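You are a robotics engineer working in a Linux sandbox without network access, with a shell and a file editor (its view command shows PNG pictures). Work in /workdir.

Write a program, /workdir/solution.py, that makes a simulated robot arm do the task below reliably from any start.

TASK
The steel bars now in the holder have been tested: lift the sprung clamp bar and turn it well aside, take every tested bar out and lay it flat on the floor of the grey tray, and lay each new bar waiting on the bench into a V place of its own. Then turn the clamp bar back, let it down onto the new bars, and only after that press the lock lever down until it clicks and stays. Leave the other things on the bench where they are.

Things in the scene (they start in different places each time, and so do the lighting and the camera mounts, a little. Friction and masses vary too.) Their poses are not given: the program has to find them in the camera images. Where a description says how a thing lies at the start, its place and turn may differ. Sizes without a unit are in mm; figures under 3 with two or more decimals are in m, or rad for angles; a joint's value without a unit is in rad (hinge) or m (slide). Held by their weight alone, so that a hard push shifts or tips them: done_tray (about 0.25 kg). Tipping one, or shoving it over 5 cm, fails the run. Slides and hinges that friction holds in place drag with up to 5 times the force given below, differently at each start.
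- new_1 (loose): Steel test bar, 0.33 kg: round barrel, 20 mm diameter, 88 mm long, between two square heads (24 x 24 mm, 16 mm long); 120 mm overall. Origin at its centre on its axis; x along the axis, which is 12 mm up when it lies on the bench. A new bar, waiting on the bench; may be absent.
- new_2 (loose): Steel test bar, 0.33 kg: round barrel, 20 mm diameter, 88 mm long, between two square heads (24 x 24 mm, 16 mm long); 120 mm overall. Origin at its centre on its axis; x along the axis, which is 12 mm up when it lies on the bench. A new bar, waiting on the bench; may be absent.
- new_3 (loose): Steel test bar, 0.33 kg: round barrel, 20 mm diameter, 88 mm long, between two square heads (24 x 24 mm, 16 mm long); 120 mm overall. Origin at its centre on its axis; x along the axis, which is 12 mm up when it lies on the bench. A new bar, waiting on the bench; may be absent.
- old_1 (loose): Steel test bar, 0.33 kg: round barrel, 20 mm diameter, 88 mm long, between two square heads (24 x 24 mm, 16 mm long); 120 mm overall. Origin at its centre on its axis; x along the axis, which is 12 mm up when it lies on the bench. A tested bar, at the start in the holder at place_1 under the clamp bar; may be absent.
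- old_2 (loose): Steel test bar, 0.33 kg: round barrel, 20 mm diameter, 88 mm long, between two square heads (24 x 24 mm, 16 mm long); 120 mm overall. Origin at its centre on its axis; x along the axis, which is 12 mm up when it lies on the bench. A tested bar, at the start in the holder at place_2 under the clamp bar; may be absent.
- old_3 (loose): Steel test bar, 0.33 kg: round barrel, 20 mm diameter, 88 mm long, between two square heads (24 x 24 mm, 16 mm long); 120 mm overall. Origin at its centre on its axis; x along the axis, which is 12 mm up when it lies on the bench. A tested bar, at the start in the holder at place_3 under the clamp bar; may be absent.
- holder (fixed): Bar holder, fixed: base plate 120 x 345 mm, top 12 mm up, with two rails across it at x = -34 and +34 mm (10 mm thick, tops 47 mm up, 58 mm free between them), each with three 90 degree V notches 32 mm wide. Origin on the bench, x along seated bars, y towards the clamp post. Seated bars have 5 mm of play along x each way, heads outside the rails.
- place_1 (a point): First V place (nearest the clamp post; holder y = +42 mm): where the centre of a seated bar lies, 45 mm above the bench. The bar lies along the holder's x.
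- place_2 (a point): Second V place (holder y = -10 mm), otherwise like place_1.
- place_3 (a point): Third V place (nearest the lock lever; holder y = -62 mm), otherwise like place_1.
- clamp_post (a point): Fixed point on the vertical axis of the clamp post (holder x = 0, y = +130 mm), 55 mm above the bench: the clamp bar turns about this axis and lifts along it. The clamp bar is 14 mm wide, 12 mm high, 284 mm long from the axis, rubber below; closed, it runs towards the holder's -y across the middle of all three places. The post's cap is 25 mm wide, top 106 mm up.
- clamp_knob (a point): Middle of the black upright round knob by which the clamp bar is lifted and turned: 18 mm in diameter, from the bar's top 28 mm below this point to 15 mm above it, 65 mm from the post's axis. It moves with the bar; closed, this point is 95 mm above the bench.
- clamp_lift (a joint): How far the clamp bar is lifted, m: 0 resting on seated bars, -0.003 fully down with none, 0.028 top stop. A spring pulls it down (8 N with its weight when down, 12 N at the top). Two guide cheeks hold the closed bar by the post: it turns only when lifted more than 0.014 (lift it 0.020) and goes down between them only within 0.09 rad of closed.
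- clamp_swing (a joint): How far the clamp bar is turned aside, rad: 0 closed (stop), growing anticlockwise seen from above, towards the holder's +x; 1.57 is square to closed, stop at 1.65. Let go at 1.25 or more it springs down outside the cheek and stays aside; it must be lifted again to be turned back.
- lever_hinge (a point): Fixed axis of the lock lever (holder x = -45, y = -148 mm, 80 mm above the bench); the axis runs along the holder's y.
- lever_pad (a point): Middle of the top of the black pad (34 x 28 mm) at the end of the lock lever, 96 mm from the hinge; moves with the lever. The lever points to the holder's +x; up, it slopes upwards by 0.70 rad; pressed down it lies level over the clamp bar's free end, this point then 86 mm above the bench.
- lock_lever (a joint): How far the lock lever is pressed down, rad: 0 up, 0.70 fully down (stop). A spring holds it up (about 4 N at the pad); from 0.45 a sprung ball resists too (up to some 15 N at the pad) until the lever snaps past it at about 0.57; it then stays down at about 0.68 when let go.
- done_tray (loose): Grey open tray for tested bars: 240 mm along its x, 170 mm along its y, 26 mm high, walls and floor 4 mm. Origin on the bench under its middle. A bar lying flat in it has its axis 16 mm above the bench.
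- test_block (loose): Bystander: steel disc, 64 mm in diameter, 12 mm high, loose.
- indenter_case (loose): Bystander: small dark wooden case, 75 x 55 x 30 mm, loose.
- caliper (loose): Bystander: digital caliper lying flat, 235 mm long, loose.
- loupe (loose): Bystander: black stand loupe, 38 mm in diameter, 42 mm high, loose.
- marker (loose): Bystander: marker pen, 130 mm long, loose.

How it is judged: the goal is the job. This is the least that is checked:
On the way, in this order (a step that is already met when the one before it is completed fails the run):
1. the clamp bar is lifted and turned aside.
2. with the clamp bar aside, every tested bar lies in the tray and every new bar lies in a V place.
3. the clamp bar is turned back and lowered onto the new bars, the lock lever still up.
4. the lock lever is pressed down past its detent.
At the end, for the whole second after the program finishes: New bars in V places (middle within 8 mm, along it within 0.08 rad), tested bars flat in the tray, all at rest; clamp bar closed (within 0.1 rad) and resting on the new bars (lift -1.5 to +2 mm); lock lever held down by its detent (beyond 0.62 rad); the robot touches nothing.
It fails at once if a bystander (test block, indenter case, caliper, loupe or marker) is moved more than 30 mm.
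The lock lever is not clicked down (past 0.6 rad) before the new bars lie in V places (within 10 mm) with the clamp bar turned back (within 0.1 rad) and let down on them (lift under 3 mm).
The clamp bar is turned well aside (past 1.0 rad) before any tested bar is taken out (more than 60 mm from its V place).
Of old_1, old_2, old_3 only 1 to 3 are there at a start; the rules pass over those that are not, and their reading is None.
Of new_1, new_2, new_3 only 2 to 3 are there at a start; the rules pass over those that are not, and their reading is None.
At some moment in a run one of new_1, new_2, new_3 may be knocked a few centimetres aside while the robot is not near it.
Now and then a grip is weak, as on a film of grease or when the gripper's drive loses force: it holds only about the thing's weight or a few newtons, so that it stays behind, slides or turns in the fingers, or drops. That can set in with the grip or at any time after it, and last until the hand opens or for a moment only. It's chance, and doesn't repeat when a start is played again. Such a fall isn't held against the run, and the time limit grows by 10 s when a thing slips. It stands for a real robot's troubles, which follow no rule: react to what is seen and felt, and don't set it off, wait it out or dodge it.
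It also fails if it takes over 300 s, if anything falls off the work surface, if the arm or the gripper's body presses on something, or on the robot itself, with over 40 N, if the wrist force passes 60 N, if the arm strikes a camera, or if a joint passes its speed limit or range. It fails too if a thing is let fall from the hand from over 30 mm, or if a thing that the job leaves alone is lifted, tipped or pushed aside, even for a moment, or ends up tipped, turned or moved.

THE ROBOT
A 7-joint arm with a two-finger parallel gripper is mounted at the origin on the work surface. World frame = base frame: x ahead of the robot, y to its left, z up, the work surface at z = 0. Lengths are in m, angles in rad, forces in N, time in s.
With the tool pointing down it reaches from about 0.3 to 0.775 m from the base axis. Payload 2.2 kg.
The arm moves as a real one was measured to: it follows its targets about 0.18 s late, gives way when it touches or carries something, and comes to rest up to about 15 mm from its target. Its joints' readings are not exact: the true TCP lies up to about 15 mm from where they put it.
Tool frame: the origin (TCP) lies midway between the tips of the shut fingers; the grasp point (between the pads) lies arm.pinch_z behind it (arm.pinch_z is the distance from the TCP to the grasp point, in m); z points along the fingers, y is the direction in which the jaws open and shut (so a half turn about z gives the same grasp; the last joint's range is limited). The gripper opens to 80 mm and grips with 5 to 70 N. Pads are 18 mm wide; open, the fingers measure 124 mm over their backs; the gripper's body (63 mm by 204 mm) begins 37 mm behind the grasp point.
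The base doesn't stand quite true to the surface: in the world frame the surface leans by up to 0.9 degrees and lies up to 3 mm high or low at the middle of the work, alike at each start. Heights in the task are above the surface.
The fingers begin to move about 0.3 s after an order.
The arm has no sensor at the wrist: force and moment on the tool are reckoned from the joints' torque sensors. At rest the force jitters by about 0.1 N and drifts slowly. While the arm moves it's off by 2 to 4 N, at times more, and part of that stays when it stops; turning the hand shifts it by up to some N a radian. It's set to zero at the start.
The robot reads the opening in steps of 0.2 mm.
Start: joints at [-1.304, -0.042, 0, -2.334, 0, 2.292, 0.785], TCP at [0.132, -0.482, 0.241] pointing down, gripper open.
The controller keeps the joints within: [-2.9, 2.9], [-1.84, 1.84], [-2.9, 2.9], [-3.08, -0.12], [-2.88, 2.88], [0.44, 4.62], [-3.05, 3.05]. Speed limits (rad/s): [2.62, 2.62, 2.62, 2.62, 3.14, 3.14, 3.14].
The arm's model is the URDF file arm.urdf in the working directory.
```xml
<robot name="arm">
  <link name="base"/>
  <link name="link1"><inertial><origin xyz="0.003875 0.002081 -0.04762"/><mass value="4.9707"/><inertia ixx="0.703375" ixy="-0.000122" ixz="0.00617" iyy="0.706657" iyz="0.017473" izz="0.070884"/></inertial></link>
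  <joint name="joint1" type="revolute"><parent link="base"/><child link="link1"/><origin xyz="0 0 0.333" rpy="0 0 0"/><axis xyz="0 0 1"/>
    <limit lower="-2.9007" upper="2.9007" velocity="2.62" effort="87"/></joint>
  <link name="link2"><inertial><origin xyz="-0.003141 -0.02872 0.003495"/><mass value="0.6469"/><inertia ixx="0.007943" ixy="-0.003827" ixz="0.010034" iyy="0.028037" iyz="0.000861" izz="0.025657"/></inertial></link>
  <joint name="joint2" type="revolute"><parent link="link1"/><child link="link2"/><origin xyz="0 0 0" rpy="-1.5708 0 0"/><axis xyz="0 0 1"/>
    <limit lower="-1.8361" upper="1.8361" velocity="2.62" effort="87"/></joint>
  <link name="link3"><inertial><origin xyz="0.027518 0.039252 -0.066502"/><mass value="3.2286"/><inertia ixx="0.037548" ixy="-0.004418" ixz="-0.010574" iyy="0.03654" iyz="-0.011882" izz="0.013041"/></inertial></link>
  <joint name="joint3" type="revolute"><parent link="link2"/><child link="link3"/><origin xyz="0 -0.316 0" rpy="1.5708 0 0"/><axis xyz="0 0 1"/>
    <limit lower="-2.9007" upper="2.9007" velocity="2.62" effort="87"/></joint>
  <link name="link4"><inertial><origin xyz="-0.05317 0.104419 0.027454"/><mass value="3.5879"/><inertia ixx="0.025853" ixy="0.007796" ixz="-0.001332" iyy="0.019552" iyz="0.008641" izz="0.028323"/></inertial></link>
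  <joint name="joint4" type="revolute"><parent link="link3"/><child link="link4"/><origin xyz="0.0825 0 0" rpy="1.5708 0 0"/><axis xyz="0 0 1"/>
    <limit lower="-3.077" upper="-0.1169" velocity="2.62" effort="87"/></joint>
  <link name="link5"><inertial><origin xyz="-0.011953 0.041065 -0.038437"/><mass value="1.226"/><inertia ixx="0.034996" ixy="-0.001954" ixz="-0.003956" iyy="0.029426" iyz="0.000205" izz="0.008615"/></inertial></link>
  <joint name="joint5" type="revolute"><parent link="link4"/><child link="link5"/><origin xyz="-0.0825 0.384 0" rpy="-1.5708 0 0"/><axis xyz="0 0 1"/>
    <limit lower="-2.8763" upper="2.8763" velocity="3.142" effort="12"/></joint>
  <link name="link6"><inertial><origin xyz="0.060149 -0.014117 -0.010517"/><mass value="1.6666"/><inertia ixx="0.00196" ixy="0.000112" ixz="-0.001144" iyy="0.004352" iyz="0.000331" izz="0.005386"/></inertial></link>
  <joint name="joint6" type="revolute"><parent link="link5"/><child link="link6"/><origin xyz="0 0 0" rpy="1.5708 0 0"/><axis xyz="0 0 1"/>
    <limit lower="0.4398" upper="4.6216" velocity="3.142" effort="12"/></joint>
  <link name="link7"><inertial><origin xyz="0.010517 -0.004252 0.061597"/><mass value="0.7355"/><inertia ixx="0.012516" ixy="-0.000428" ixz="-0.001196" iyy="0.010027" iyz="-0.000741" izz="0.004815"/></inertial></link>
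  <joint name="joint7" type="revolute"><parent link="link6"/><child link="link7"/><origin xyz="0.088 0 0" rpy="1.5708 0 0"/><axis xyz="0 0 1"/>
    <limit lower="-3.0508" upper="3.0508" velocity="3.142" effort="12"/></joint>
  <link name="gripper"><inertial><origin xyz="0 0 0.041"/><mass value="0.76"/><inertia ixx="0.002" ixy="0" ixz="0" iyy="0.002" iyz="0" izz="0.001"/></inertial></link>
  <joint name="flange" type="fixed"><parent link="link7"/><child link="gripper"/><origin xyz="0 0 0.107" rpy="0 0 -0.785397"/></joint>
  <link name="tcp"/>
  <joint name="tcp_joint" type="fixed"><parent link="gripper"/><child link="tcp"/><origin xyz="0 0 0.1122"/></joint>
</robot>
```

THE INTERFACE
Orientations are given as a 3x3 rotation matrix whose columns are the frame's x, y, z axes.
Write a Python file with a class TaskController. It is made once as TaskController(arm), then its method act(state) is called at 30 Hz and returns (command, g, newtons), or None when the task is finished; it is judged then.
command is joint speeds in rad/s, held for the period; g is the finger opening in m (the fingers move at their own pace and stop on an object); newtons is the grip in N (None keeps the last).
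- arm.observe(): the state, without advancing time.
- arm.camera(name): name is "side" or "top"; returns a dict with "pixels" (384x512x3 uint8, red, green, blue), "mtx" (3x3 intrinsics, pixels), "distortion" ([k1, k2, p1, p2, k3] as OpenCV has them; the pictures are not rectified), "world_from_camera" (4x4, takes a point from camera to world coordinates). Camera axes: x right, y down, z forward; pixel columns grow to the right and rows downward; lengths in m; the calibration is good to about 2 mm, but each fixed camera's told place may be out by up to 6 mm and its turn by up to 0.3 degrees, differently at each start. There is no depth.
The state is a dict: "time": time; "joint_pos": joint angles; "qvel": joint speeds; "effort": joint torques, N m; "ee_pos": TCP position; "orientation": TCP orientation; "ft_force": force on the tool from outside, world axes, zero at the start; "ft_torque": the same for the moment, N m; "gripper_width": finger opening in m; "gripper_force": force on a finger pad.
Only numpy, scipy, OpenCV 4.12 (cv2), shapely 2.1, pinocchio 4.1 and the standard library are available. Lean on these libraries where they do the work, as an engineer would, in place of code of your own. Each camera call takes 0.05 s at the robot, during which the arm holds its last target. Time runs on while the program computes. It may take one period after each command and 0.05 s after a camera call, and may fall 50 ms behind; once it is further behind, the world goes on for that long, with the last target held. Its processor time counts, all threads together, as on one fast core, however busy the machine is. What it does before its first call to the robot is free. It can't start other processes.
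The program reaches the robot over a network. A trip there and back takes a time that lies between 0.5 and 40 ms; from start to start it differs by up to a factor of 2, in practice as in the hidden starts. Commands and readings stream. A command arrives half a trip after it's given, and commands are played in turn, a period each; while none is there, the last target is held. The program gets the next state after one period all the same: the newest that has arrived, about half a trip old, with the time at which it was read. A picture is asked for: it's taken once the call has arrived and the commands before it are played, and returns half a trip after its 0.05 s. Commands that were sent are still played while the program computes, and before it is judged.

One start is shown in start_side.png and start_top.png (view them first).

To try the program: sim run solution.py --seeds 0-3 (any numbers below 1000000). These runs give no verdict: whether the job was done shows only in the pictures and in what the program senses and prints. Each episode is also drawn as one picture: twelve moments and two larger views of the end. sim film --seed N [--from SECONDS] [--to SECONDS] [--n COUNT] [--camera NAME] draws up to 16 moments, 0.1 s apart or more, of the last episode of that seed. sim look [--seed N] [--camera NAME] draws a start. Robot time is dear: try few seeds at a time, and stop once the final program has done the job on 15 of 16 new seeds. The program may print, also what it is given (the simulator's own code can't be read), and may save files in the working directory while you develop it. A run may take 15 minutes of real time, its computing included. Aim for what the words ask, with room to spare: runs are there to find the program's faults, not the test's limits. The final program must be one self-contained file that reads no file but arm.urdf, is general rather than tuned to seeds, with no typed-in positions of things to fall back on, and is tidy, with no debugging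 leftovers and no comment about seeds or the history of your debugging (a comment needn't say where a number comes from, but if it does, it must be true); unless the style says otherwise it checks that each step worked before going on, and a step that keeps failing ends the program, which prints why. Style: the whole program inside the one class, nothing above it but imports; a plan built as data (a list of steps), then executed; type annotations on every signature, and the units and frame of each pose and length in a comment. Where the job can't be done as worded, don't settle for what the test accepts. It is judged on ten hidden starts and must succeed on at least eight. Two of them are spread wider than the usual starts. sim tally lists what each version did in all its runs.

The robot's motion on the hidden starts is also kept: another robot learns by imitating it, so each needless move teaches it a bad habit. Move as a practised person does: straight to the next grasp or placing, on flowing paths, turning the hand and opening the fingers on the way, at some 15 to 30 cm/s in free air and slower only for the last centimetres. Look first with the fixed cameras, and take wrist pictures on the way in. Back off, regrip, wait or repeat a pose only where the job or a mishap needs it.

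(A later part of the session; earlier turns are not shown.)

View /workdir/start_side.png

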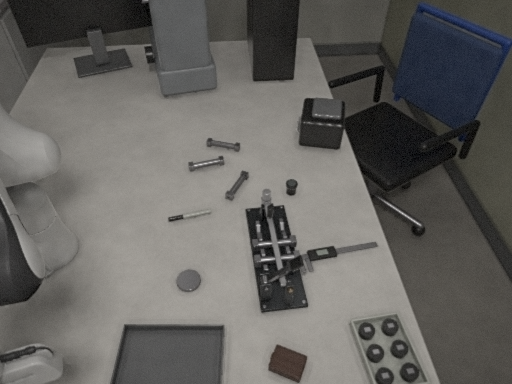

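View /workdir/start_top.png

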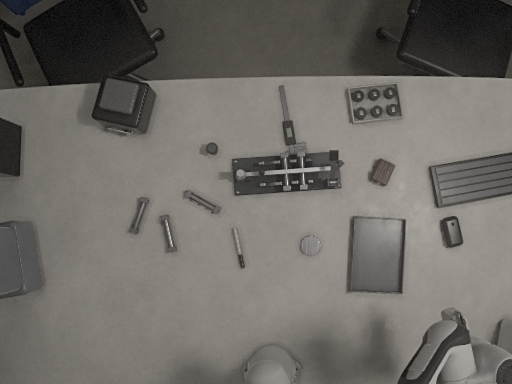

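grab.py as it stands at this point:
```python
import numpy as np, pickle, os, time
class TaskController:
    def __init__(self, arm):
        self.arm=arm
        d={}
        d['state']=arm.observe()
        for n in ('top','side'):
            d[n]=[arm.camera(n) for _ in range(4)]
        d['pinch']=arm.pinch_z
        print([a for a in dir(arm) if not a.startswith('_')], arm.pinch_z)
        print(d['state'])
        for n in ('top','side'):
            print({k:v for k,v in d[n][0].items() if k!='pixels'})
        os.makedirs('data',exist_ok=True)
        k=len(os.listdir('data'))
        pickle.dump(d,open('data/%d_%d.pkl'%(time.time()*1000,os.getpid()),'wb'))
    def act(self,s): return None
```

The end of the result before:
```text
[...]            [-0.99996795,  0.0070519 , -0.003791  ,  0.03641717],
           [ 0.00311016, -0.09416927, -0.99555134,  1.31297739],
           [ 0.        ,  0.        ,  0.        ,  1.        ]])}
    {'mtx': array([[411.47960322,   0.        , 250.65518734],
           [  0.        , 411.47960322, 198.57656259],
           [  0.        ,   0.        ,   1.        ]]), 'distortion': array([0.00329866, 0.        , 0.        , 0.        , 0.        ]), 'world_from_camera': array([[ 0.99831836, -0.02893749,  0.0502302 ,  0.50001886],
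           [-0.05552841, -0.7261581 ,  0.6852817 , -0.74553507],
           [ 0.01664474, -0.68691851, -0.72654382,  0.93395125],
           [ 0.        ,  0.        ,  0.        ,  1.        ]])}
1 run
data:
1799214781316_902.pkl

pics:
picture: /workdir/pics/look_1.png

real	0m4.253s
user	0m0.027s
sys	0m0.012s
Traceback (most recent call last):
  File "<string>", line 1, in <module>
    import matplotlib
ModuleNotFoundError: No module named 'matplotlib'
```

```bash
cd /workdir; sed -i '/print/d' grab.py; rm data/*; for s in $(seq 0 15); do sim run grab.py --seeds $s >/dev/null; mv data/1*_*.pkl data/s$s.pkl; done; ls data pics; sim tally
```

View /workdir/pics/look_1.png

```text
data:

pics:
look_1.png
version 1, grab.py: 1 runs, on seeds 0; peak wrist force 0 N, highest fall 0 mm, largest shift of a thing to be left alone 0 mm
version 2, grab.py: 16 runs, on seeds 0-15; peak wrist force 0 N, highest fall 0 mm, largest shift of a thing to be left alone 0 mm
The program as it stands hasn't run.
mv: cannot stat 'data/1*_*.pkl': No such file or directory
mv: cannot stat 'data/1*_*.pkl': No such file or directory
mv: cannot stat 'data/1*_*.pkl': No such file or directory
mv: cannot stat 'data/1*_*.pkl': No such file or directory
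mv: cannot stat 'data/1*_*.pkl': No such file or directory
mv: cannot stat 'data/1*_*.pkl': No such file or directory
mv: cannot stat 'data/1*_*.pkl': No such file or directory
mv: cannot stat 'data/1*_*.pkl': No such file or directory
mv: cannot stat 'data/1*_*.pkl': No such file or directory
mv: cannot stat 'data/1*_*.pkl': No such file or directory
mv: cannot stat 'data/1*_*.pkl': No such file or directory
mv: cannot stat 'data/1*_*.pkl': No such file or directory
mv: cannot stat 'data/1*_*.pkl': No such file or directory
mv: cannot stat 'data/1*_*.pkl': No such file or directory
mv: cannot stat 'data/1*_*.pkl': No such file or directory
mv: cannot stat 'data/1*_*.pkl': No such file or directory
```

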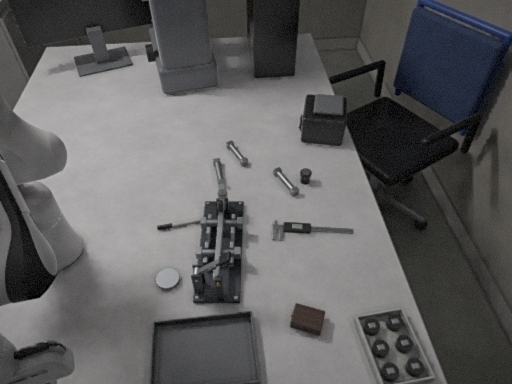

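```bash
cd /workdir; cat > grab.py <<'E'
import numpy as np, pickle
class TaskController:
    def __init__(self, arm):
        d={}
        d['state']=arm.observe()
        for n in ('top','side'):
            d[n]=[arm.camera(n) for _ in range(4)]
        pickle.dump(d,open('data/new.pkl','wb'))
    def act(self,s): return None
E
sim run grab.py --seeds 0; mv data/new.pkl data/s0.pkl && for s in $(seq 1 15); do sim run grab.py --seeds $s >/dev/null; mv data/new.pkl data/s$s.pkl; done; ls data pics
cat > mont.py <<'E'
import pickle,cv2,numpy as np,sys
def load(s): return pickle.load(open(f'data/s{s}.pkl','rb'))
if __name__=='__main__':
  for k in range(2):
    ims=[]
    for s in range(k*8,k*8+8):
        d=load(s); im=np.mean([c['pixels'] for c in d['top']],0).astype(np.uint8)[60:340,50:470,::-1]
        im=cv2.resize(im,None,fx=2,fy=2,interpolation=cv2.INTER_CUBIC); cv2.putText(im,str(s),(5,25),0,1,(0,255,255),2); ims.append(im)
    cv2.imwrite(f'm{k}.png',np.vstack([np.hstack(ims[i:i+2]) for i in range(0,8,2)]))
E
python mont.py
```

View /workdir/m0.png

View /workdir/m1.png

```text
seed 0: ran (1.77 s)
  peaks (forces smoothed over 0.04 s; joint_speed as a share of its limit): {'wrist_N': 0.07, 'joint_speed': 0.0}
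1 run
data:
s0.pkl
s1.pkl
s10.pkl
s11.pkl
s12.pkl
s13.pkl
s14.pkl
s15.pkl
s2.pkl
s3.pkl
s4.pkl
s5.pkl
s6.pkl
s7.pkl
s8.pkl
s9.pkl

pics:
look_1.png
```

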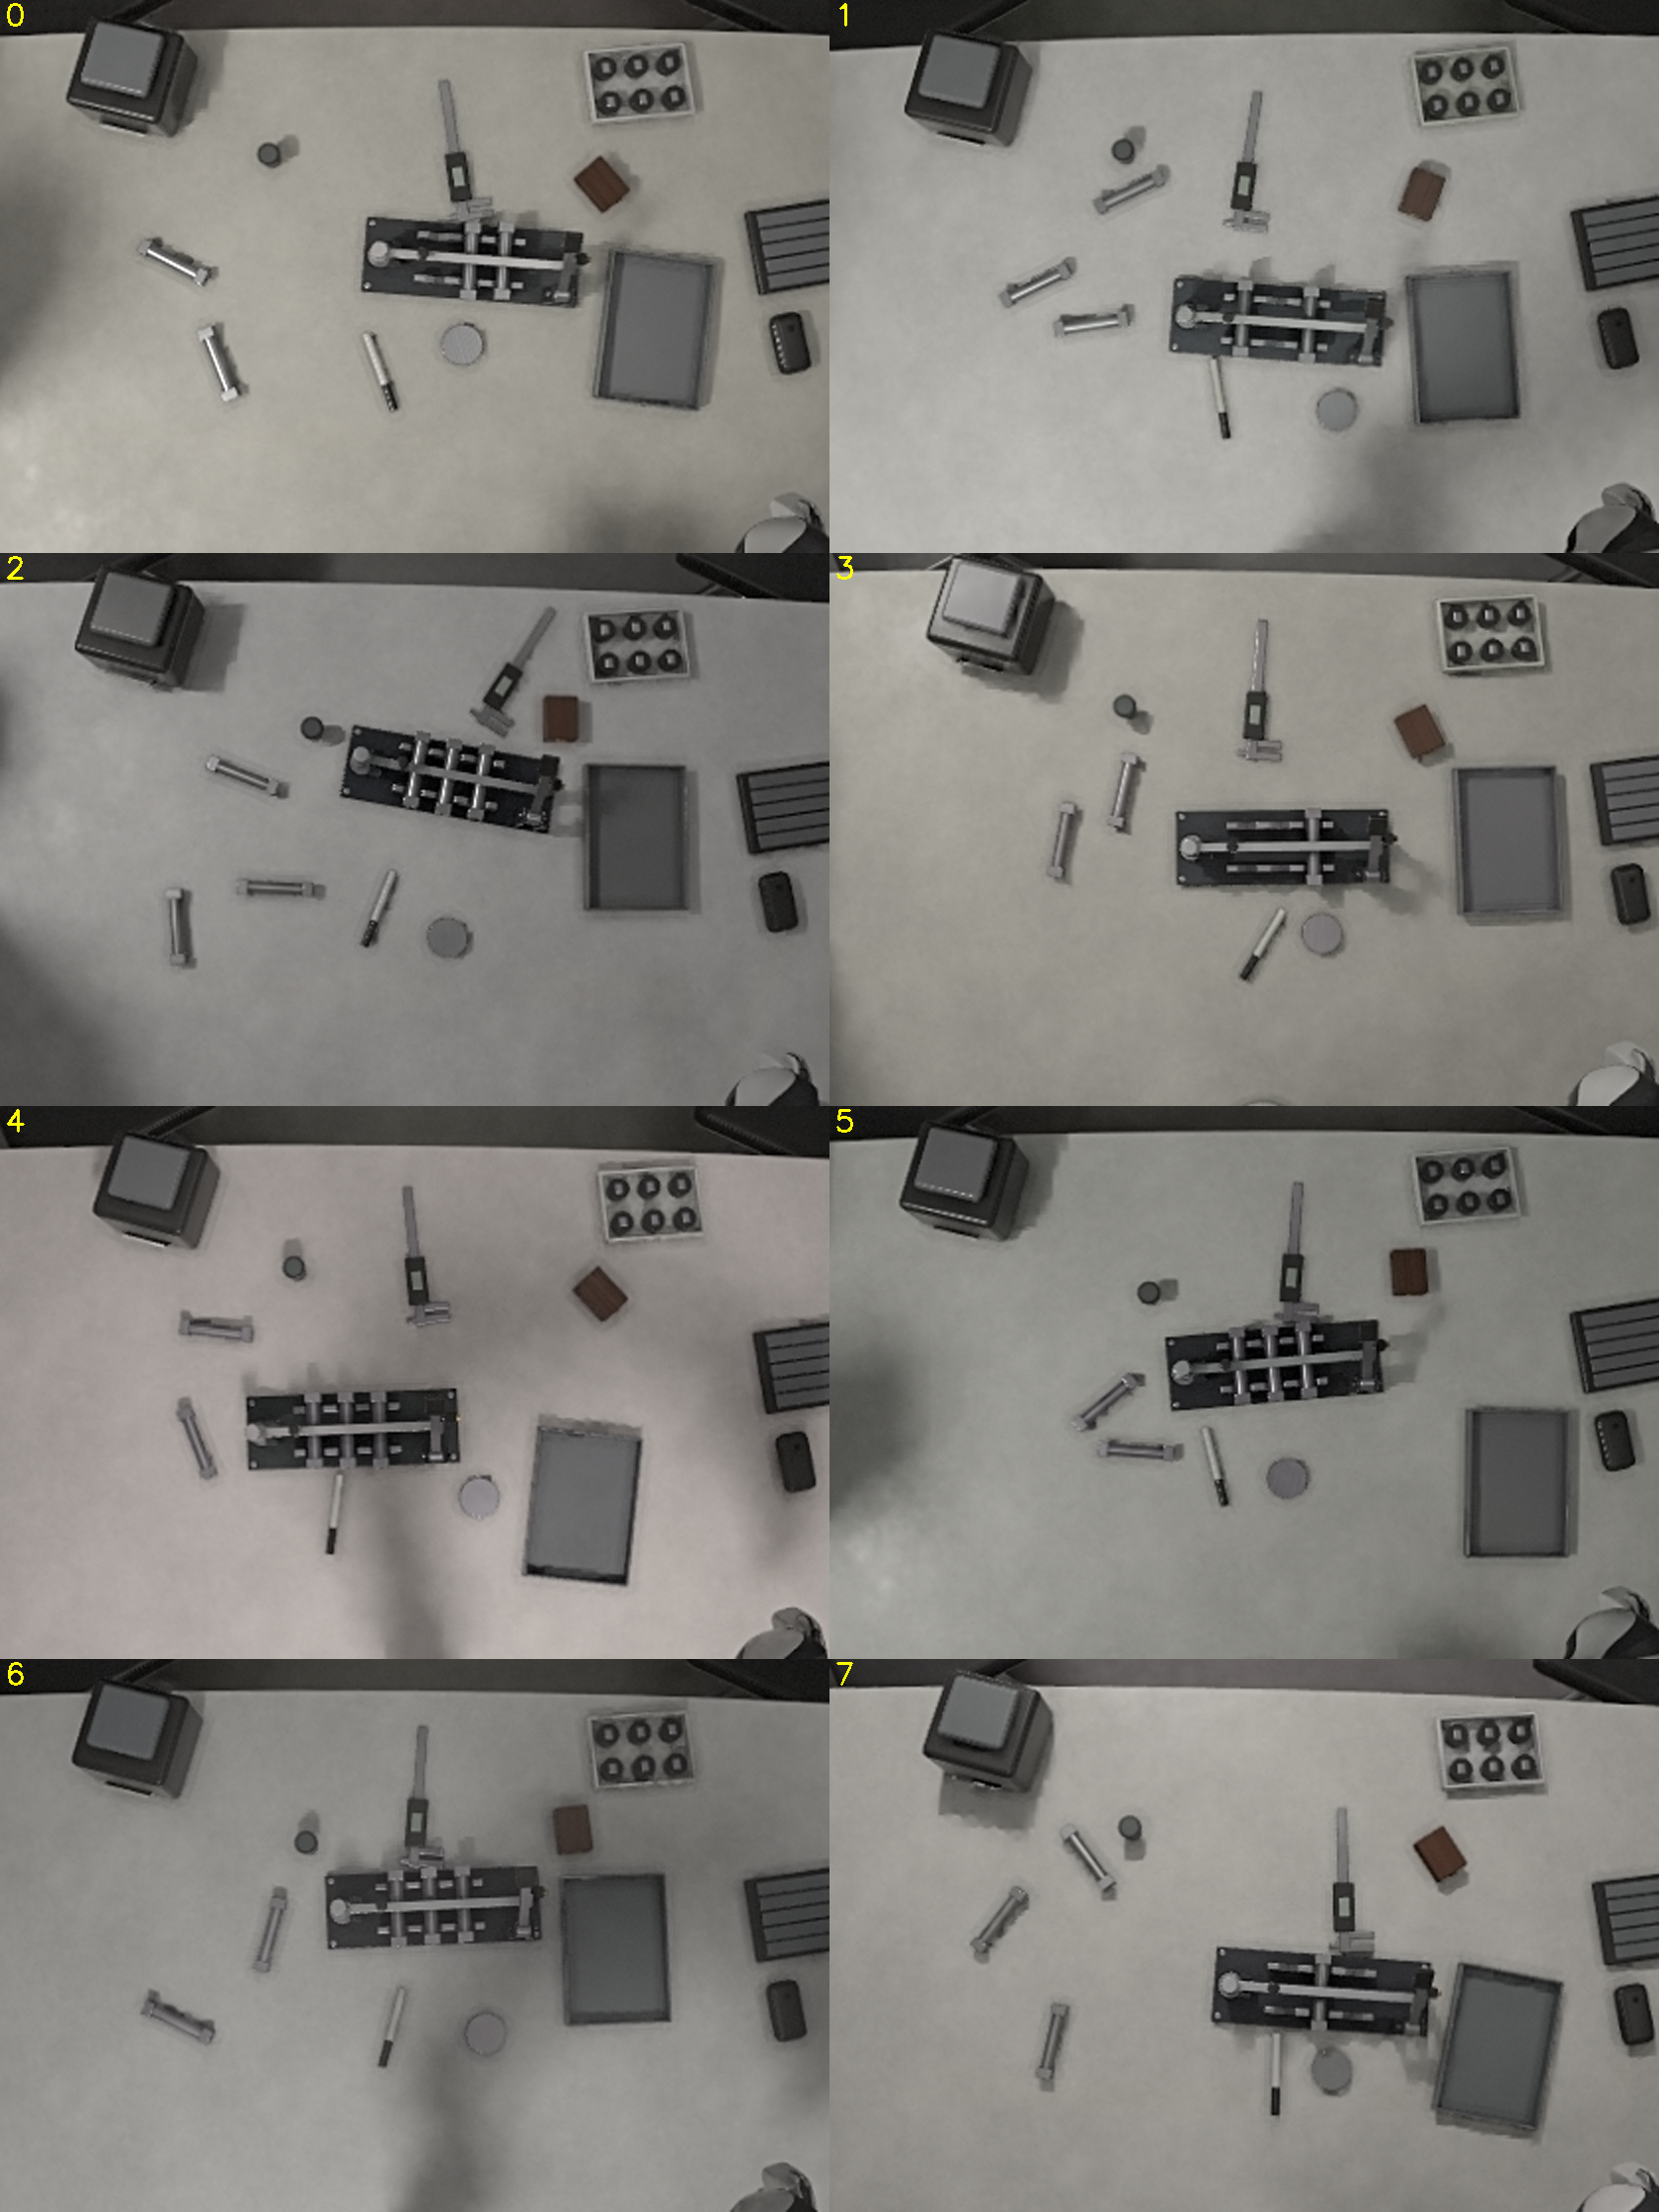

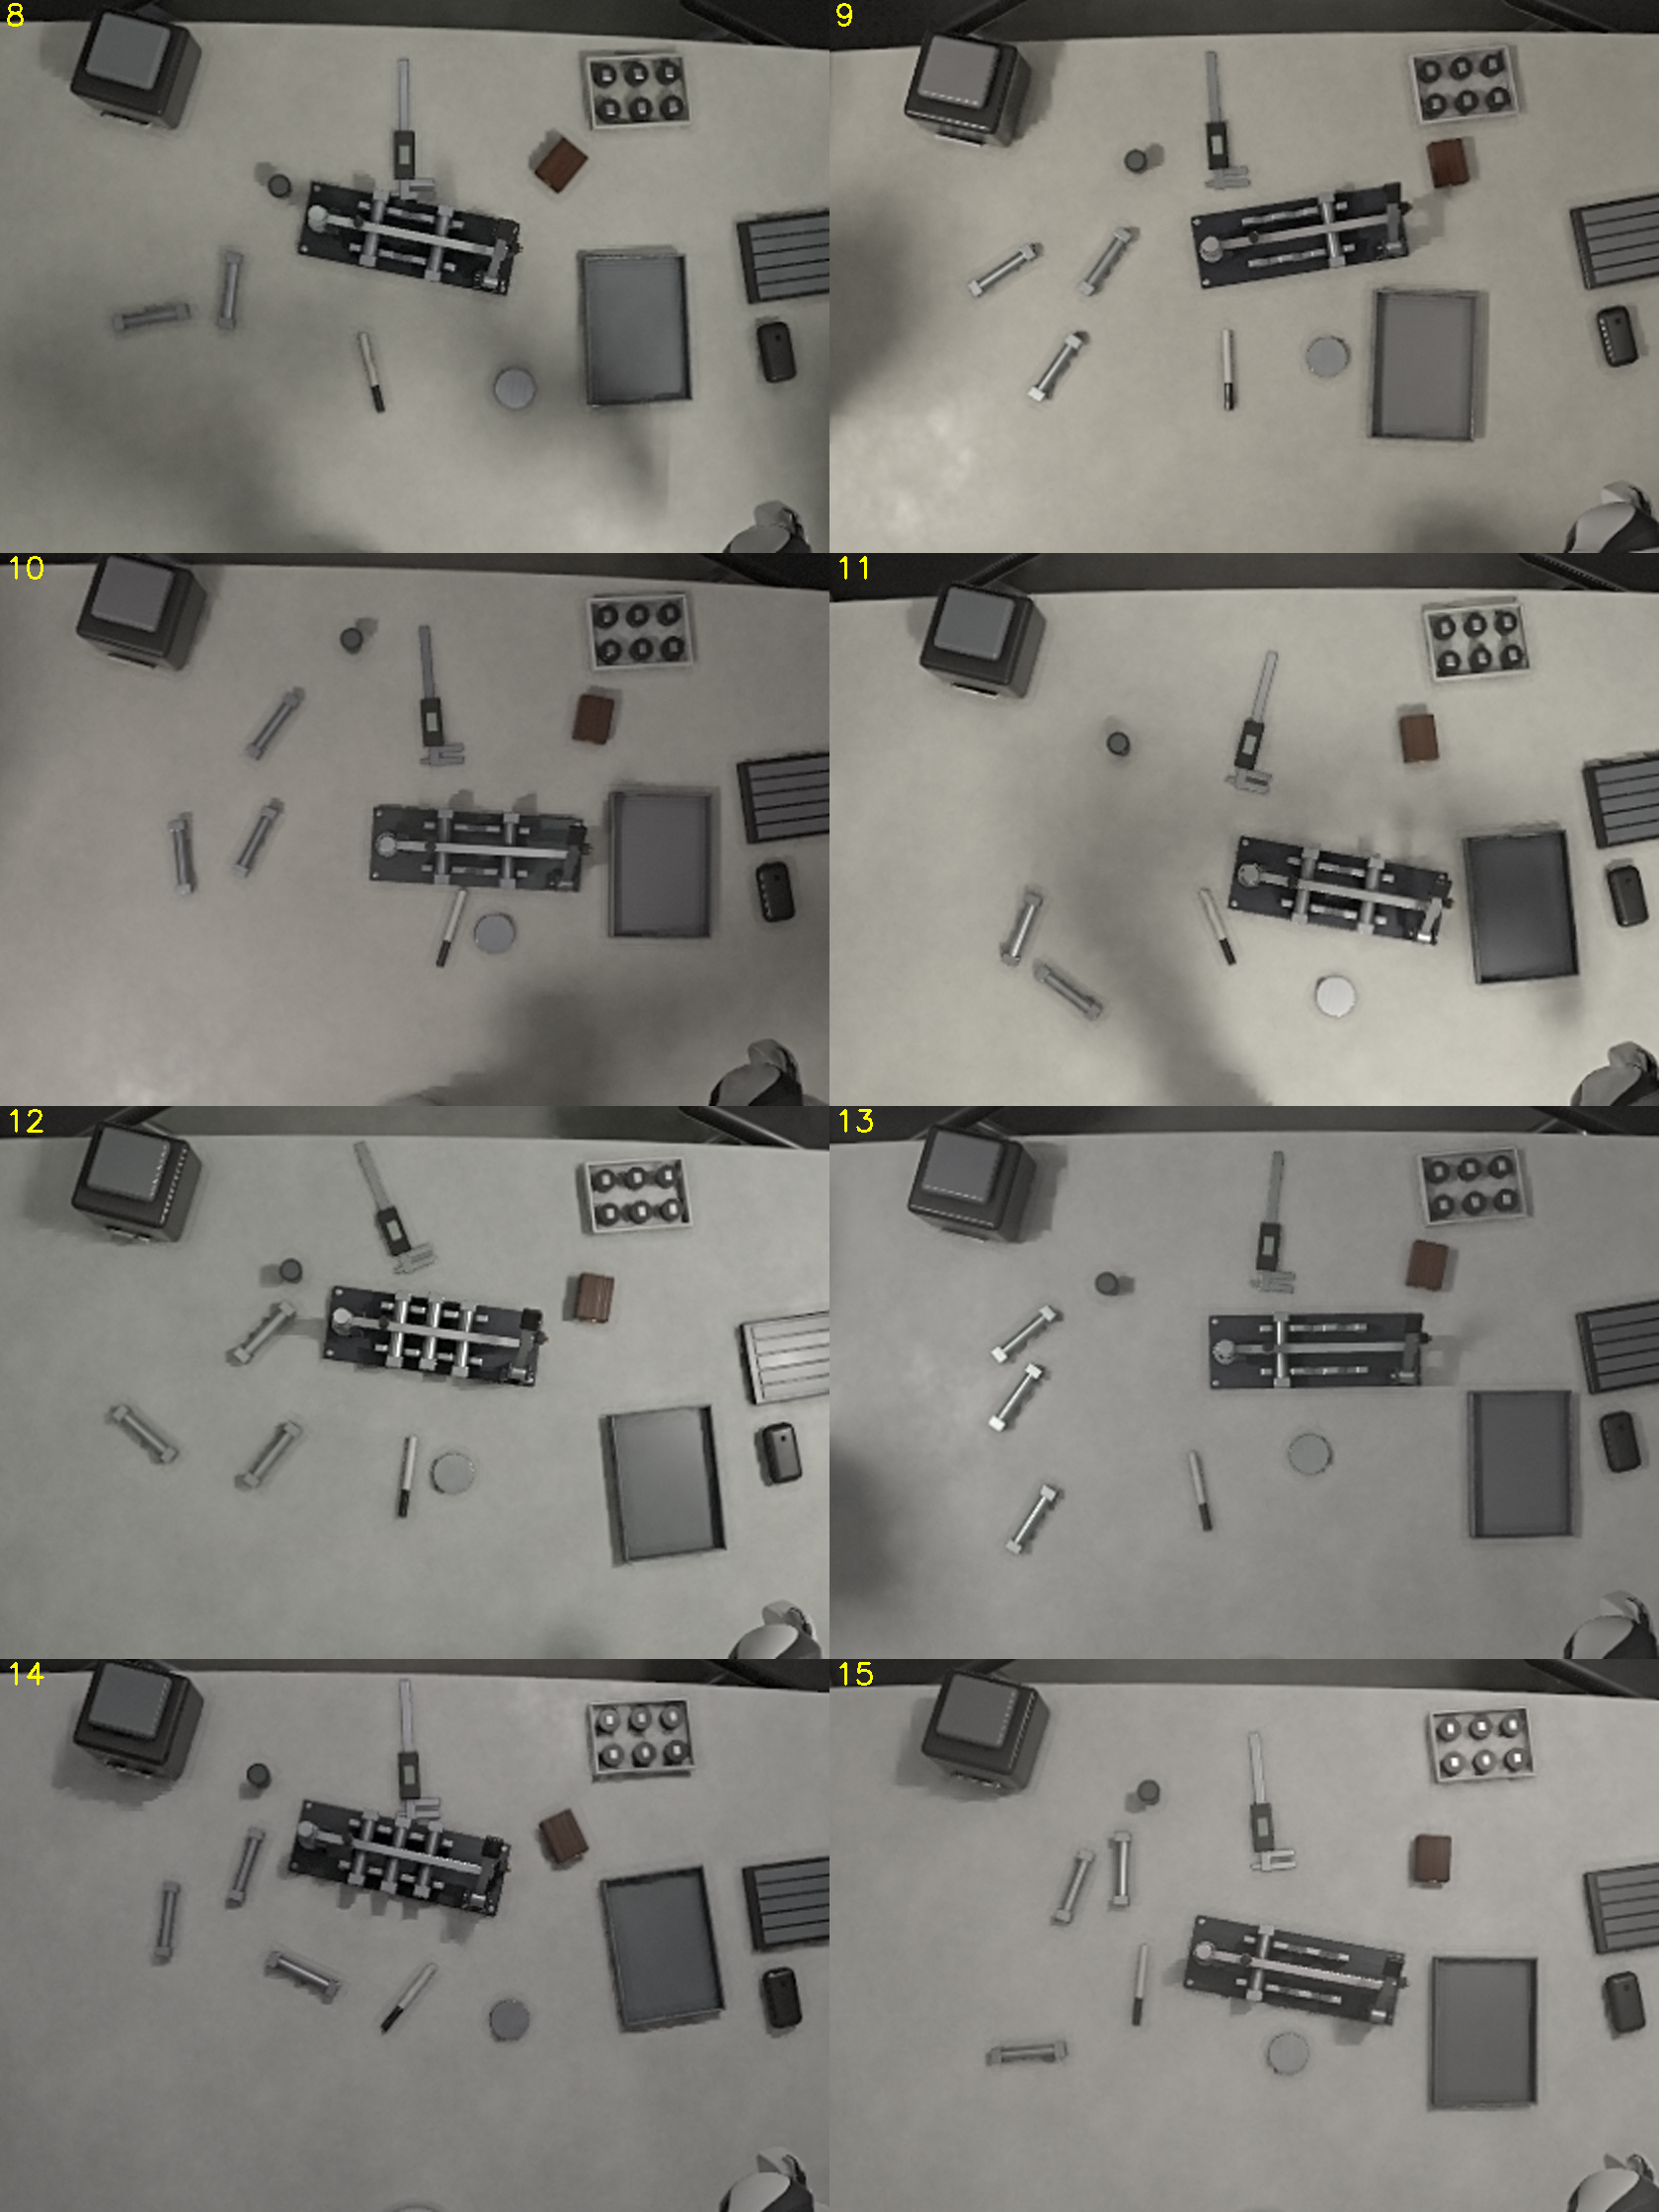

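```bash
cd /workdir; cat > vis.py <<'E'
import pickle,cv2,numpy as np,sys
from mont import load
def proj(c,P):
    T=np.linalg.inv(c['world_from_camera']); p=P@T[:3,:3].T+T[:3,3]
    x=p[...,:2]/p[...,2:]; r=(x**2).sum(-1,keepdims=True); x=x*(1+c['distortion'][0]*r)
    return x*np.diag(c['mtx'])[:2]+c['mtx'][:2,2]
def avg(cs):
    c=dict(cs[0]); c['pixels']=np.mean([k['pixels'] for k in cs],0).astype(np.float32); return c
def ortho(c,z,x0=.8,x1=.2,y0=.5,y1=-.5,res=.001):
    X,Y=np.meshgrid(np.arange(x0,x1,-res),np.arange(y0,y1,-res),indexing='ij')
    uv=proj(c,np.stack([X,Y,X*0+z],-1)).astype(np.float32)
    return cv2.remap(c['pixels'],uv[...,0],uv[...,1],cv2.INTER_CUBIC)
if __name__=='__main__':
    ims=[]
    for s in (0,4,10):
        d=load(s); ims.append(np.hstack([ortho(avg(d[n]),.012) for n in('top','side')]))
    cv2.imwrite('o.png',np.clip(np.vstack(ims)[...,::-1]*1.3,0,255))
    ims=[]
    for s in (0,9):
        d=load(s)
        ims.append(np.hstack([cv2.resize(avg(d['top'])['pixels'][130:240,200:370],None,fx=6,fy=6,interpolation=cv2.INTER_CUBIC),cv2.resize(avg(d['side'])['pixels'][165:330,200:360],None,fx=4,fy=4,interpolation=cv2.INTER_CUBIC)]))
    cv2.imwrite('z.png',np.clip(np.vstack(ims)[...,::-1]*1.4,0,255))
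    for s in range(16):
        d=load(s); print(d['top'][0]['world_from_camera'][:3,3].round(3),d['side'][0]['world_from_camera'][:3,3].round(3), d['top'][0]['distortion'],d['side'][0]['distortion'][0], np.std([c['pixels'] for c in d['top']],0).mean().round(2), [c['pixels'].mean().round(1) for c in d['top']])
E
python vis.py
```

View /workdir/o.png

View /workdir/z.png

```text
[0.443 0.036 1.313] [ 0.5   -0.746  0.934] [-0.1364936  0.         0.         0.         0.       ] 0.0032986611460643404 1.29 [np.float64(116.7), np.float64(116.7), np.float64(116.7), np.float64(116.7)]
[0.425 0.047 1.334] [ 0.499 -0.731  0.948] [-0.1364936  0.         0.         0.         0.       ] 0.0032986611460643404 1.31 [np.float64(118.8), np.float64(118.8), np.float64(118.8), np.float64(118.8)]
[0.436 0.064 1.339] [ 0.495 -0.727  0.97 ] [-0.1364936  0.         0.         0.         0.       ] 0.0032986611460643404 1.44 [np.float64(100.2), np.float64(100.2), np.float64(100.2), np.float64(100.2)]
[0.449 0.047 1.34 ] [ 0.48  -0.722  0.934] [-0.1364936  0.         0.         0.         0.       ] 0.0032986611460643404 1.26 [np.float64(113.7), np.float64(113.7), np.float64(113.7), np.float64(113.7)]
[0.426 0.034 1.337] [ 0.515 -0.758  0.963] [-0.1364936  0.         0.         0.         0.       ] 0.0032986611460643404 1.29 [np.float64(118.6), np.float64(118.6), np.float64(118.6), np.float64(118.6)]
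[0.435 0.059 1.325] [ 0.482 -0.734  0.954] [-0.1364936  0.         0.         0.         0.       ] 0.0032986611460643404 1.48 [np.float64(101.5), np.float64(101.5), np.float64(101.5), np.float64(101.5)]
[0.462 0.033 1.328] [ 0.5   -0.745  0.947] [-0.1364936  0.         0.         0.         0.       ] 0.0032986611460643404 1.42 [np.float64(107.7), np.float64(107.7), np.float64(107.7), np.float64(107.7)]
[0.422 0.038 1.318] [ 0.481 -0.75   0.954] [-0.1364936  0.         0.         0.         0.       ] 0.0032986611460643404 1.23 [np.float64(118.6), np.float64(118.6), np.float64(118.6), np.float64(118.6)]
[0.457 0.055 1.33 ] [ 0.514 -0.744  0.973] [-0.1364936  0.         0.         0.         0.       ] 0.0032986611460643404 1.44 [np.float64(102.8), np.float64(102.8), np.float64(102.8), np.float64(102.8)]
[0.435 0.046 1.339] [ 0.513 -0.729  0.957] [-0.1364936  0.         0.         0.         0.       ] 0.0032986611460643404 1.33 [np.float64(112.8), np.float64(112.7), np.float64(112.7), np.float64(112.7)]
[0.461 0.037 1.345] [ 0.517 -0.727  0.973] [-0.1364936  0.         0.         0.         0.       ] 0.0032986611460643404 1.49 [np.float64(98.9), np.float64(98.9), np.float64(98.9), np.float64(98.8)]
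[0.432 0.039 1.344] [ 0.506 -0.748  0.977] [-0.1364936  0.         0.         0.         0.       ] 0.0032986611460643404 1.22 [np.float64(125.8), np.float64(125.8), np.float64(125.8), np.float64(125.8)]
[0.444 0.054 1.327] [ 0.483 -0.727  0.966] [-0.1364936  0.         0.         0.         0.       ] 0.0032986611460643404 1.23 [np.float64(118.5), np.float64(118.5), np.float64(118.5), np.float64(118.5)]
[0.459 0.044 1.341] [ 0.486 -0.739  0.964] [-0.1364936  0.         0.         0.         0.       ] 0.0032986611460643404 1.36 [np.float64(106.8), np.float64(106.8), np.float64(106.8), np.float64(106.8)]
[0.456 0.047 1.332] [ 0.491 -0.749  0.952] [-0.1364936  0.         0.         0.         0.       ] 0.0032986611460643404 1.39 [np.float64(102.3), np.float64(102.3), np.float64(102.3), np.float64(102.3)]
[0.432 0.051 1.339] [ 0.494 -0.734  0.964] [-0.1364936  0.         0.         0.         0.       ] 0.0032986611460643404 1.2 [np.float64(120.8), np.float64(120.8), np.float64(120.8), np.float64(120.8)]
[ WARN:0@0.635] global loadsave.cpp:1063 imwrite_ Unsupported depth image for selected encoder is fallbacked to CV_8U.
```

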